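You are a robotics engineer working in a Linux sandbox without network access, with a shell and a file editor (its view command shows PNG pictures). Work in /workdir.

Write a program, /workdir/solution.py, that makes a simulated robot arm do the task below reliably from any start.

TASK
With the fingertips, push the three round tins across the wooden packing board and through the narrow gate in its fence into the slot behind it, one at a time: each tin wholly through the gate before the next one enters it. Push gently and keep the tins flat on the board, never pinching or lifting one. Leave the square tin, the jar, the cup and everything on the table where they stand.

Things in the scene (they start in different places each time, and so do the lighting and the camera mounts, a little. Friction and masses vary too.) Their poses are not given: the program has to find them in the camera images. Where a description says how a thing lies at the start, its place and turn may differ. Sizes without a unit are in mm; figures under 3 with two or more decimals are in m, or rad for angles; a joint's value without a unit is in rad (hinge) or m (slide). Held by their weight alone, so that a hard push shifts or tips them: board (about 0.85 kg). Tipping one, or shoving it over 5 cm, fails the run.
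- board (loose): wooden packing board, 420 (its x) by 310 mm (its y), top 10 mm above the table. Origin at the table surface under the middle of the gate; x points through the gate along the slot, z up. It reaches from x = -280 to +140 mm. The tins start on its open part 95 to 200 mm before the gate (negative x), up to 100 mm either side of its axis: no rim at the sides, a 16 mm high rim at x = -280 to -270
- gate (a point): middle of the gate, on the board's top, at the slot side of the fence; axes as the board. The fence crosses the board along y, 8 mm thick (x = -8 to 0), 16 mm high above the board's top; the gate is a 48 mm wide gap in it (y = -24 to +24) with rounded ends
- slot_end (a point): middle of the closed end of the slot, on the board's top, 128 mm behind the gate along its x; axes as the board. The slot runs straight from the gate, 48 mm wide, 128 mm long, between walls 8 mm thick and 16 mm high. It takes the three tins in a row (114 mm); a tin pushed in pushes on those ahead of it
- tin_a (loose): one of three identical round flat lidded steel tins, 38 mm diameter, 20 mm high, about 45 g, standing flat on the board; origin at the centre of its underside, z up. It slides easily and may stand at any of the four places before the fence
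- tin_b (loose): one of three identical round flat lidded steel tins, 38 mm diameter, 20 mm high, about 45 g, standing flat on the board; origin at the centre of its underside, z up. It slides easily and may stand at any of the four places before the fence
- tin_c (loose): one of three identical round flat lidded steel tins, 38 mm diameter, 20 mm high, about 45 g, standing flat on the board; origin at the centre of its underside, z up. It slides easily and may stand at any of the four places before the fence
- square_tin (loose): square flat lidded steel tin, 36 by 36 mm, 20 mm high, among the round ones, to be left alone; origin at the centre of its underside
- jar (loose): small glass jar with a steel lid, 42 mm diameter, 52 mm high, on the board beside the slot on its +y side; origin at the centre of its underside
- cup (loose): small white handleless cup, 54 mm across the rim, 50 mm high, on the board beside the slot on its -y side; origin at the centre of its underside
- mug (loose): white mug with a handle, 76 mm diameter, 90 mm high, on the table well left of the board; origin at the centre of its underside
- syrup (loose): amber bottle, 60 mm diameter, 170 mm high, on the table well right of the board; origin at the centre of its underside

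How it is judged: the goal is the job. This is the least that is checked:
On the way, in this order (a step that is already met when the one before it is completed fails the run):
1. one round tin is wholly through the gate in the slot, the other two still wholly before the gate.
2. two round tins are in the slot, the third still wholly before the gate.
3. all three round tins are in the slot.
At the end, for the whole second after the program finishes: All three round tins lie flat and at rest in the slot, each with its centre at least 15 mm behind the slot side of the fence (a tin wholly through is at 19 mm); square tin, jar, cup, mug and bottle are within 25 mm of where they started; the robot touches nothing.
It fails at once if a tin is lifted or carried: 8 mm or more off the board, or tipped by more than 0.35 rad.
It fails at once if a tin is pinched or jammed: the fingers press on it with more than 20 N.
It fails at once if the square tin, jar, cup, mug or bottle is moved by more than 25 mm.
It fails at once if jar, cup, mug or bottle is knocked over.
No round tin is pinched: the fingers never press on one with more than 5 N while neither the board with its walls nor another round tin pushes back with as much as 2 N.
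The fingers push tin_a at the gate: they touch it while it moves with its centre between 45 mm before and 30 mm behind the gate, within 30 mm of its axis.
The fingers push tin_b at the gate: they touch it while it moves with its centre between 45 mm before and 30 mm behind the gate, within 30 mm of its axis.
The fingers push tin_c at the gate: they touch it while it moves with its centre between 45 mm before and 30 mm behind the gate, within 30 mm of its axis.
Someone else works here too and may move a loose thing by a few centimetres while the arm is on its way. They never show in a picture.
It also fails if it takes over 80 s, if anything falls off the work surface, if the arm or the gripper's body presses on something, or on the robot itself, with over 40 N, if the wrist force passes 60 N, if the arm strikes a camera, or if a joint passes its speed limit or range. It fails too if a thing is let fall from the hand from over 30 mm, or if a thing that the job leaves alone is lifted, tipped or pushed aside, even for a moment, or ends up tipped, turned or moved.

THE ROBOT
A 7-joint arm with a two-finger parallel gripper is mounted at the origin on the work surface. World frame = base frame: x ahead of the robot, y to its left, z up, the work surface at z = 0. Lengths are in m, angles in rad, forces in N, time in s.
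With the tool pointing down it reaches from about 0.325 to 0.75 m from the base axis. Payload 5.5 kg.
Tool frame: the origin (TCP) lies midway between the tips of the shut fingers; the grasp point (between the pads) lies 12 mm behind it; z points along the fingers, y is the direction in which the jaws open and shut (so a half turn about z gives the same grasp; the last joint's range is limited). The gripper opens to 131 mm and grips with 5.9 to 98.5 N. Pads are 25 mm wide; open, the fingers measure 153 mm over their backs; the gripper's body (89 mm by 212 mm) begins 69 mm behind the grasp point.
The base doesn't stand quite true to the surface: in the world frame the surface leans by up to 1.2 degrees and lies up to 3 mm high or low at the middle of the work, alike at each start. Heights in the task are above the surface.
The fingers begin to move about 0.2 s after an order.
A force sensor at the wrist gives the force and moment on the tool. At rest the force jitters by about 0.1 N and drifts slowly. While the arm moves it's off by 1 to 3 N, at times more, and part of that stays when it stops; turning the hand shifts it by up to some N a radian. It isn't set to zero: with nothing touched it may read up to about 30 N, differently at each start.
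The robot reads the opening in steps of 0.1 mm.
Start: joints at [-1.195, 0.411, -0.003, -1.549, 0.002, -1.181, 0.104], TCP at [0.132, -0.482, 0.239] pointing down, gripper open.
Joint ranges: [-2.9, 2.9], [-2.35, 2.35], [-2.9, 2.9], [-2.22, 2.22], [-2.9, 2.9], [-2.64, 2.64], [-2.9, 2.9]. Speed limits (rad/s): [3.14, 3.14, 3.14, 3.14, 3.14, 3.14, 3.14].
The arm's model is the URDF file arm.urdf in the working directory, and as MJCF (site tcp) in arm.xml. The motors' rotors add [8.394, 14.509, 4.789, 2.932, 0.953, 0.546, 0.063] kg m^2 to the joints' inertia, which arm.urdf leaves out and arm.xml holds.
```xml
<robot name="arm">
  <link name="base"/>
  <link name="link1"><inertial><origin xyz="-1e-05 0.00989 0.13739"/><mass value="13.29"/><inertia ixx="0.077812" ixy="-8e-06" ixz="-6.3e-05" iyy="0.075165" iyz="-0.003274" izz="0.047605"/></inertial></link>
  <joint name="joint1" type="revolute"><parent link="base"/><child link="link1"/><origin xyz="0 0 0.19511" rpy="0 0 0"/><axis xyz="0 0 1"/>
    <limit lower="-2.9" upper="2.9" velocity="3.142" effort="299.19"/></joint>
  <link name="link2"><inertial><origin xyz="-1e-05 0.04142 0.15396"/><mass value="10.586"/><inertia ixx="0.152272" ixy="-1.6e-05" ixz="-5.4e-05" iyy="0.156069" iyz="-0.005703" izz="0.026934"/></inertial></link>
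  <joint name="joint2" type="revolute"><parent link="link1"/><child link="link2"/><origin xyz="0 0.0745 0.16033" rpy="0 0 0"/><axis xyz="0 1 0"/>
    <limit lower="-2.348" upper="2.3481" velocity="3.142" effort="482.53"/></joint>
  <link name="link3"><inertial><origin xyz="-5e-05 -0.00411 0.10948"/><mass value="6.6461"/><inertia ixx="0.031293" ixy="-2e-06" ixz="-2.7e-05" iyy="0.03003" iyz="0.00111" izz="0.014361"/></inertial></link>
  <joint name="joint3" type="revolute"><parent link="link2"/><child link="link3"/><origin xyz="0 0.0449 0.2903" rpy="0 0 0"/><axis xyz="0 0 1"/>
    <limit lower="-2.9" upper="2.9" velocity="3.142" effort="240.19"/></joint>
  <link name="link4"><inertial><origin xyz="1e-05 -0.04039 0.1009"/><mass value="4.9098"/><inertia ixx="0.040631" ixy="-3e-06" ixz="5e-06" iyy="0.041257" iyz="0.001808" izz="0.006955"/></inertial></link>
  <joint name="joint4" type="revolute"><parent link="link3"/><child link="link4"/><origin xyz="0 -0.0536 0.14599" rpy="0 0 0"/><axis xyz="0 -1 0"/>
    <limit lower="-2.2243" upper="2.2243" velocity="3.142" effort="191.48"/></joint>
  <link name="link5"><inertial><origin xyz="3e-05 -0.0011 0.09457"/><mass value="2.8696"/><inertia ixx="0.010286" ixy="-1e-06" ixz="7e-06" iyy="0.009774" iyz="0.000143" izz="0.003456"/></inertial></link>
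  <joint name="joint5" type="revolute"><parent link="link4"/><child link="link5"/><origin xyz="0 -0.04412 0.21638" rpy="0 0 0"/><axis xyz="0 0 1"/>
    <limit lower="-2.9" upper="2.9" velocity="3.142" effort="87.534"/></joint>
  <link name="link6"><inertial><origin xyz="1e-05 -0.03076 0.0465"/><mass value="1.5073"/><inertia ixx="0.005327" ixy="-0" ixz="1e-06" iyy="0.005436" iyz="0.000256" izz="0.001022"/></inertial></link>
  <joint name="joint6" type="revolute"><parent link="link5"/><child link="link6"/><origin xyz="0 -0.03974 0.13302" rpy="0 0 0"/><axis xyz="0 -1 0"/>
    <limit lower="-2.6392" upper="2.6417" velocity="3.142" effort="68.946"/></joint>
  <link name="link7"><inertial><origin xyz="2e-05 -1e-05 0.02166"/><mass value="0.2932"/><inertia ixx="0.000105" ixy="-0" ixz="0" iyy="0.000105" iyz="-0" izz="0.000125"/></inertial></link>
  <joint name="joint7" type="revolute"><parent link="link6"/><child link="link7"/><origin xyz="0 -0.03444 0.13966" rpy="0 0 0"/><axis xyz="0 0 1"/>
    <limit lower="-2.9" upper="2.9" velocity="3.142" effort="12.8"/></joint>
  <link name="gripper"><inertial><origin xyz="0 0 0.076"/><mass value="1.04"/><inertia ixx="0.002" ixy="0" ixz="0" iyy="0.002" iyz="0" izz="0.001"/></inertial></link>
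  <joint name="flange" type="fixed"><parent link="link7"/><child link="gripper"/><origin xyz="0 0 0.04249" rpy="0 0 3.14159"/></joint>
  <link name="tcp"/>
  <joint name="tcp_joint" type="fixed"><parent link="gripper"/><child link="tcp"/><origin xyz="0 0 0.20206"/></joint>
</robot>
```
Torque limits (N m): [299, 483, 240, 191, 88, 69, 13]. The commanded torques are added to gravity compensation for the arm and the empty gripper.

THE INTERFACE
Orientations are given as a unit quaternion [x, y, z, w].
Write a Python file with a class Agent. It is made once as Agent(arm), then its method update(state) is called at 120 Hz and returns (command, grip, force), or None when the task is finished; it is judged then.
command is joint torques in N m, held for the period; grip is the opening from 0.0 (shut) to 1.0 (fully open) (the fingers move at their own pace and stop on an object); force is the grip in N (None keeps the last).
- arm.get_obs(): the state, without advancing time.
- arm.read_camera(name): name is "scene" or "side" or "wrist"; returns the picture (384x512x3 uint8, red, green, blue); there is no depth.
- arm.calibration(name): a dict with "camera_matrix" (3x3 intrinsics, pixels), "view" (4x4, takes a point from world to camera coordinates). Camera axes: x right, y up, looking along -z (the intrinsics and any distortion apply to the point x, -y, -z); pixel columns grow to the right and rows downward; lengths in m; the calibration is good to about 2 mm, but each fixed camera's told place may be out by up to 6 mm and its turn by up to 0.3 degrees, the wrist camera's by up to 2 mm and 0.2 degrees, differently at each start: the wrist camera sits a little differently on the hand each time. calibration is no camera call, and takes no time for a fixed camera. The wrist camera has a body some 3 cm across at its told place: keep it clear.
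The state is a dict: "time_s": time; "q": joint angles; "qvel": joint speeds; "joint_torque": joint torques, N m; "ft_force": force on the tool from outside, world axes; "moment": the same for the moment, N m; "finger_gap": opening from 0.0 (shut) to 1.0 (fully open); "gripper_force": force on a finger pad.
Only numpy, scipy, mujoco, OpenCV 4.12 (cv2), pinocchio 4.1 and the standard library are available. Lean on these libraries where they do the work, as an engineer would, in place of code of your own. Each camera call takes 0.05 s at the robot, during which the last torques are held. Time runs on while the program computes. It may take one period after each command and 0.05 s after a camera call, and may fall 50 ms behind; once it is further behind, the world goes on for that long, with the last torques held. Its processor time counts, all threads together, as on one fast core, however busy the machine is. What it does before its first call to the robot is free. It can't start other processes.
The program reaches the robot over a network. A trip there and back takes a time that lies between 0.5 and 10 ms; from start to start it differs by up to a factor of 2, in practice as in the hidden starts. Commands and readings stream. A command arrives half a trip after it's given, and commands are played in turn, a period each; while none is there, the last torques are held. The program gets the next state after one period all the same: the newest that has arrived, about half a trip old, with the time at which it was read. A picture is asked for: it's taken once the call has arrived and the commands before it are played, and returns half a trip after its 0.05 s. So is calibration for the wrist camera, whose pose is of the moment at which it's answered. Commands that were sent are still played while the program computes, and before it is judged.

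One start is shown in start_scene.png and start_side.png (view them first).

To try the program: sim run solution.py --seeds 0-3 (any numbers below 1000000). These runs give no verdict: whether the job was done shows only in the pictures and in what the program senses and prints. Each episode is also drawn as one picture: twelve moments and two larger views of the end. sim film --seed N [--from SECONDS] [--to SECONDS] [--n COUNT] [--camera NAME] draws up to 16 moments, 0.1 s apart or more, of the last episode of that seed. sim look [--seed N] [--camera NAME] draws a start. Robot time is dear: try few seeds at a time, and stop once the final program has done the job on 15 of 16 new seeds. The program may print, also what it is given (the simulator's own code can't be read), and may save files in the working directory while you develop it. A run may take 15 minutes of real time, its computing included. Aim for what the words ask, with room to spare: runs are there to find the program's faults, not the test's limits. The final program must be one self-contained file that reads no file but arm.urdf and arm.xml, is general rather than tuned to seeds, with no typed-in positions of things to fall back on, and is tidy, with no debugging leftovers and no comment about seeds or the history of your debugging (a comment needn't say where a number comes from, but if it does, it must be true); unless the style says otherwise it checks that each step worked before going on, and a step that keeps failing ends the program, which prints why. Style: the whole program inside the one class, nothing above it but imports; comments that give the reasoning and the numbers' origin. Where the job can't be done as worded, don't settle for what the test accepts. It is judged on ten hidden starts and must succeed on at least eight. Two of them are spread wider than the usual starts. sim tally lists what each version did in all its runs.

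View /workdir/start_scene.png

View /workdir/start_side.png

```bash
cd /workdir; ls -la; cat arm.xml; sim --help; sim run --help; sim look --help; nproc
```

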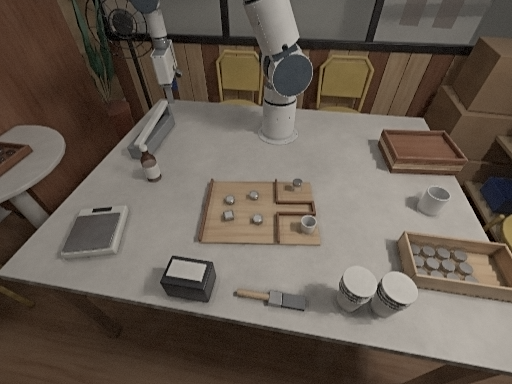

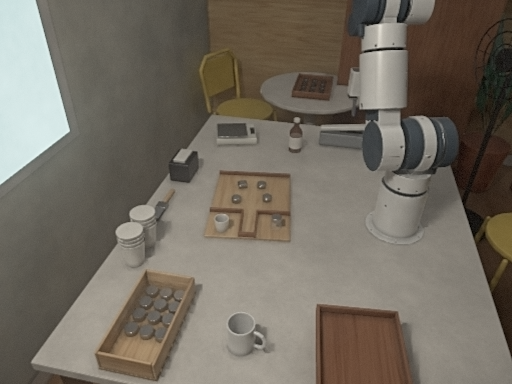

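```text
total 536
drwxr-xr-x  3 agent agent   4096 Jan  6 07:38 .
drwxr-xr-x 23 root  root    4096 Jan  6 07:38 ..
-rw-r--r--  1 agent agent   3505 Jan  1  1970 arm.urdf
-rw-r--r--  1 agent agent   2440 Jan  1  1970 arm.xml
drwxr-xr-x  2 agent agent   4096 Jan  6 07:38 pics
-rw-r--r--  1 agent agent 272982 Jan  1  1970 start_scene.png
-rw-r--r--  1 agent agent 249890 Jan  1  1970 start_side.png
<mujoco model="arm">
  <compiler angle="radian" eulerseq="XYZ"/>
  <worldbody>
    <body name="link1" pos="0 0 0.19511" euler="0 0 0">
      <joint name="joint1" axis="0 0 1" range="-2.9 2.9" armature="8.39"/>
      <inertial pos="-1e-05 0.00989 0.13739" mass="13.29" fullinertia="0.077812 0.075165 0.047605 -8e-06 -6.3e-05 -0.003274"/>
      <body name="link2" pos="0 0.0745 0.16033" euler="0 0 0">
        <joint name="joint2" axis="0 1 0" range="-2.348 2.3481" armature="14.5"/>
        <inertial pos="-1e-05 0.04142 0.15396" mass="10.586" fullinertia="0.152272 0.156069 0.026934 -1.6e-05 -5.4e-05 -0.005703"/>
        <body name="link3" pos="0 0.0449 0.2903" euler="0 0 0">
          <joint name="joint3" axis="0 0 1" range="-2.9 2.9" armature="4.79"/>
          <inertial pos="-5e-05 -0.00411 0.10948" mass="6.6461" fullinertia="0.031293 0.03003 0.014361 -2e-06 -2.7e-05 0.00111"/>
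          <body name="link4" pos="0 -0.0536 0.14599" euler="0 0 0">
            <joint name="joint4" axis="0 -1 0" range="-2.2243 2.2243" armature="2.93"/>
            <inertial pos="1e-05 -0.04039 0.1009" mass="4.9098" fullinertia="0.040631 0.041257 0.006955 -3e-06 5e-06 0.001808"/>
            <body name="link5" pos="0 -0.04412 0.21638" euler="0 0 0">
              <joint name="joint5" axis="0 0 1" range="-2.9 2.9" armature="0.953"/>
              <inertial pos="3e-05 -0.0011 0.09457" mass="2.8696" fullinertia="0.010286 0.009774 0.003456 -1e-06 7e-06 0.000143"/>
              <body name="link6" pos="0 -0.03974 0.13302" euler="0 0 0">
                <joint name="joint6" axis="0 -1 0" range="-2.6392 2.6417" armature="0.546"/>
                <inertial pos="1e-05 -0.03076 0.0465" mass="1.5073" fullinertia="0.005327 0.005436 0.001022 -0 1e-06 0.000256"/>
                <body name="link7" pos="0 -0.03444 0.13966" euler="0 0 0">
                  <joint name="joint7" axis="0 0 1" range="-2.9 2.9" armature="0.0627"/>
                  <inertial pos="2e-05 -1e-05 0.02166" mass="0.2932" fullinertia="0.000105 0.000105 0.000125 -0 0 -0"/>
                  <body name="gripper" pos="0 0 0.04249" euler="0 0 3.14159">
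                    <inertial pos="0 0 0.076" mass="1.04" diaginertia="0.002 0.002 0.001"/>
                    <site name="tcp" pos="0 0 0.20206"/>
                  </body>
                </body>
              </body>
            </body>
          </body>
        </body>
      </body>
    </body>
  </worldbody>
</mujoco>usage: sim [-h] {run,look,film,tally} ...

positional arguments:
  {run,look,film,tally}

options:
  -h, --help            show this help message and exit
usage: sim run [-h] [--seeds SEEDS] [--film] program

positional arguments:
  program

options:
  -h, --help     show this help message and exit
  --seeds SEEDS
  --film
usage: sim look [-h] [--seed SEED] [--camera CAMERA]

options:
  -h, --help       show this help message and exit
  --seed SEED
  --camera CAMERA
4
```

```bash
cd /workdir; sim look --seed 1; sim look --seed 2 --camera wrist; sim look --seed 3 --camera side; sim film --help; ls pics; python -c "import cv2,mujoco,pinocchio;print(mujoco.__version__)"
```

```text
picture: /workdir/pics/look_1.png
picture: /workdir/pics/look_2.png
picture: /workdir/pics/look_3.png
usage: sim film [-h] [--seed SEED] [--from START] [--to STOP] [--n N]
                [--camera CAMERA]

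options:
  -h, --help       show this help message and exit
  --seed SEED
  --from START
  --to STOP
  --n N
  --camera CAMERA
look_1.png
look_2.png
look_3.png
3.10.0
```

View /workdir/pics/look_1.png

View /workdir/pics/look_2.png

View /workdir/pics/look_3.png

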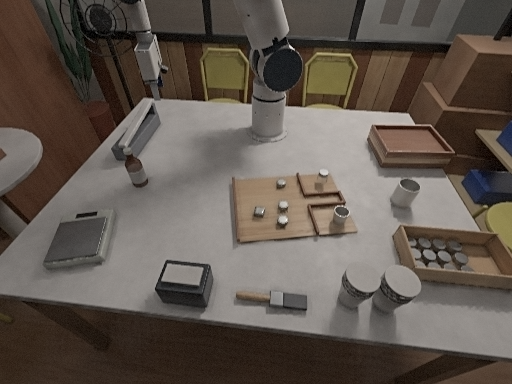

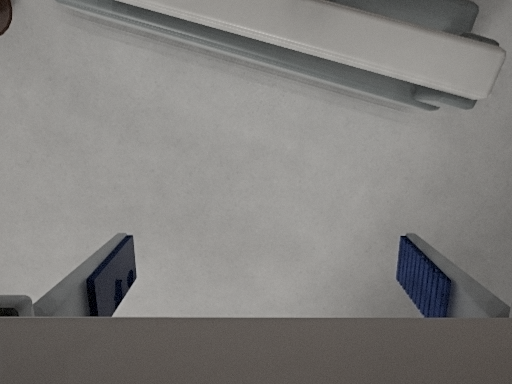

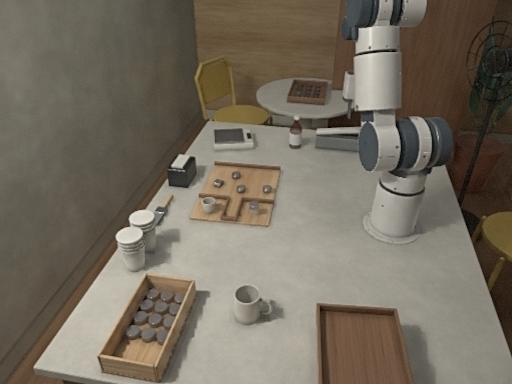

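```bash
cd /workdir; mkdir -p dev; cat > dev/probe.py <<'E'
import numpy as np, mujoco, pickle, time, cv2
from scipy.spatial.transform import Rotation as Rot
class Agent:
    def __init__(s, arm):
        s.arm=arm; s.m=mujoco.MjModel.from_xml_path('arm.xml'); s.m.opt.gravity[:]=0; s.d=mujoco.MjData(s.m)
        s.g=s.run(); s.qd=None; s.vd=np.zeros(7); s.ad=np.zeros(7); s.I=np.zeros(7); s.grip=1.; s.log=[]; s.pics=[]
    def fk(s,q):
        s.d.qpos[:]=q; mujoco.mj_kinematics(s.m,s.d); mujoco.mj_comPos(s.m,s.d)
        J=np.zeros((6,7)); mujoco.mj_jacSite(s.m,s.d,J[:3],J[3:],0)
        return s.d.site_xpos[0].copy(), s.d.site_xmat[0].reshape(3,3).copy(), J
    def ik(s,p,R,q):
        q=q.copy()
        for i in range(60):
            p0,R0,J=s.fk(q); e=np.r_[p-p0,Rot.from_matrix(R@R0.T).as_rotvec()]
            J[:,2]=0
            dq=np.linalg.lstsq(J,e,rcond=1e-4)[0]; q+=dq*min(1,.3/(abs(dq).max()+1e-9))
            if abs(e).max()<1e-6:break
        return q
    def movej(s,q1,T):
        q0=s.qd.copy(); n=int(T*120)
        for i in range(1,n+1):
            u=i/n; s.qd=q0+(q1-q0)*(10*u**3-15*u**4+6*u**5); s.vd=(q1-q0)*(30*u**2-60*u**3+30*u**4)/T; s.ad=(q1-q0)*(60*u-180*u**2+120*u**3)/T/T
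            yield
    def wait(s,T):
        for i in range(int(T*120)): yield
    def snap(s,n):
        im=s.arm.read_camera(n); c=s.arm.calibration(n); s.pics.append(dict(n=n,im=im,c=c,q=np.array(s.st['q']),t=s.st['time_s'],gap=s.st['finger_gap']))
    def down(s,yaw):
        return Rot.from_euler('z',yaw).as_matrix()@np.diag([1,-1,-1.])
    def run(s):
        p,R,_=s.fk(s.qd); print(p,R, s.st)
        for n in ['scene','side','wrist']:
            s.snap(n); print(n,s.pics[-1]['c']); yield from s.wait(.1)
        V=s.pics[-1]['c']['view']; T=np.eye(4);T[:3,:3]=R;T[:3,3]=p
        print('cam in tool',np.linalg.inv(T)@np.linalg.inv(V))
        y0=np.arctan2(R[1,0],R[0,0]); print('yaw',y0)
        s.grip=0
        q=s.ik(np.array([.2,-.45,.3]),R,s.qd); yield from s.movej(q,.6)
        for P,dy,T in [((.5,0,.28),1.3,2),((.5,-.05,.2),1.3+np.pi/2,1.6),((.5,-.12,.12),1.3+np.pi/2,1),((.5,.03,.12),1.3+np.pi/2,1)]:
            q=s.ik(np.array(P),s.down(y0+dy),s.qd); print(q)
            yield from s.movej(q,T); yield from s.wait(.5); s.snap('wrist'); yield from s.wait(.1)
        s.snap('side');yield from s.wait(.1);s.snap('scene')
        q0=s.qd.copy()
        q=s.ik(np.array((.53,-.07,.12)),s.down(y0+dy),s.qd);yield from s.movej(q,2.5); yield from s.wait(.5)
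        pickle.dump((s.pics,s.log),open('dev/probe_%d.pkl'%int(time.time()*10%1e7),'wb'))
    def update(s,st):
        s.st=st; q=np.array(st['q']); v=np.array(st['qvel'])
        if s.qd is None: s.qd=q.copy()
        try: next(s.g)
        except StopIteration: return None
        s.d.qpos[:]=q; s.d.qvel[:]=s.vd; mujoco.mj_forward(s.m,s.d); M=np.zeros((7,7))
        for i in range(7):
            r=np.zeros(7); mujoco.mj_mulM(s.m,s.d,r,np.eye(7)[i]); M[i]=r
        e=s.qd-q; w=18
        s.I+=e/120*w**3*.25
        tau=M@(s.ad+w*w*e+1.7*w*(s.vd-v)+s.I)+s.d.qfrc_bias
        s.log.append(np.r_[st['time_s'],q,v,s.qd,s.vd,tau,M@s.ad+s.d.qfrc_bias,st['ft_force'],st['joint_torque'],st['finger_gap']])
        return tau,s.grip,20.
E
sim run dev/probe.py --seeds 0; ls dev pics
```

```text
seed 0: ran (13.77 s)
  peaks (forces smoothed over 0.04 s; joint_speed as a share of its limit): {'wrist_N': 2.83, 'joint_speed': 0.63}
  printed:
    [ 0.13179075 -0.47823165  0.233246  ] [[ 2.65062155e-01 -9.64226372e-01 -3.09162543e-03]
     [-9.64149207e-01 -2.65080063e-01  1.22010779e-02]
     [-1.25841293e-02 -2.53255795e-04 -9.99920785e-01]] {'time_s': 0.0, 'q': array([-1.19550788,  0.41765642, -0.00225241, -1.55535716,  0.00268492,
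           -1.18107002,  0.10390244]), 'qvel': array([-0.00339146, -0.00140589, -0.00279531, -0.00011067,  0.00159239,
            0.00519427,  0.00051411]), 'joint_torque': array([ 5.71941255e-01, -5.46290623e+01, -4.63169098e+00,  2.06909794e+01,
           -1.84205360e+00, -3.91770907e-02,  4.25984843e-02]), 'ft_force': array([  6.56415423,  12.58597868, -21.07957909]), 'moment': array([ 0.41910619, -0.02579466,  0.11158142]), 'gripper_force': 0.0, 'finger_gap': 1.000091533180778}
    scene {'camera_matrix': array([[258.19007881,   0.        , 252.50552825],
           [  0.        , 258.19007881, 195.13635911],
           [  0.        ,   0.        ,   1.        ]]), 'view': array([[-0.15971704,  0.98712415,  0.00874003,  0.1057558 ],
           [-0.71226001, -0.12136511,  0.69134376,  0.34069712],
           [ 0.68350285,  0.10419421,  0.72247313, -1.37857111],
           [ 0.        ,  0.        ,  0.        ,  1.        ]])}
    side {'camera_matrix': array([[422.51084428,   0.        , 261.13486219],
           [  0.        , 422.51084428, 192.77095391],
           [  0.        ,   0.        ,   1.        ]]), 'view': array([[-0.98161319, -0.18853987,  0.02980375,  0.50990122],
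           [ 0.1317981 , -0.55652064,  0.82031338, -0.11833081],
           [-0.13807537,  0.80915851,  0.5711372 , -1.60336555],
           [ 0.        ,  0.        ,  0.        ,  1.        ]])}
    wrist {'camera_matrix': array([[392.99518167,   0.        , 257.71379035],
           [  0.        , 392.99518167, 196.18729874],
           [  0.        ,   0.        ,   1.        ]]), 'view': array([[-9.64241137e-01, -2.65026231e-01, -3.56530176e-04,
             4.61010168e-03],
           [ 2.55016770e-01, -9.27455955e-01, -2.73481075e-01,
            -4.41570078e-01],
           [ 7.21489925e-02, -2.63792624e-01,  9.61877318e-01,
            -5.56024321e-01],
           [ 0.00000000e+00,  0.00000000e+00,  0.00000000e+00,
             1.00000000e+00]])}
    cam in tool [[-5.45168365e-05  9.65242740e-01  2.61355028e-01  7.84581093e-02]
     [ 9.99999993e-01  2.54492468e-05  1.14603249e-04 -4.16963351e-03]
     [ 1.03968665e-04  2.61355033e-01 -9.65242734e-01 -1.81822446e-01]
     [ 0.00000000e+00  0.00000000e+00  0.00000000e+00  1.00000000e+00]]
    yaw -1.3025061756605427
    [ 1.06767975e-01  3.79748772e-01 -2.25241079e-03 -1.47093139e+00
      8.68743867e-04 -1.29091347e+00  1.06944875e-01]
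    [ 6.57435255e-03  4.53757128e-01 -2.25241079e-03 -1.60389699e+00
      1.11713600e-03 -1.08393980e+00 -1.56426028e+00]
    [-1.31735153e-01  5.76974586e-01 -2.25241079e-03 -1.66396791e+00
      1.56771553e-03 -9.00651911e-01 -1.70288414e+00]
    [ 1.66496418e-01  5.52992668e-01 -2.25241079e-03 -1.70856010e+00
      1.53489920e-03 -8.80041593e-01 -1.40468570e+00]
seed 0 drawn, picture: /workdir/pics/film_1_0.png
1 run
dev:
probe.py
probe_2211886.pkl

pics:
film_1_0.png
look_1.png
look_2.png
look_3.png
```

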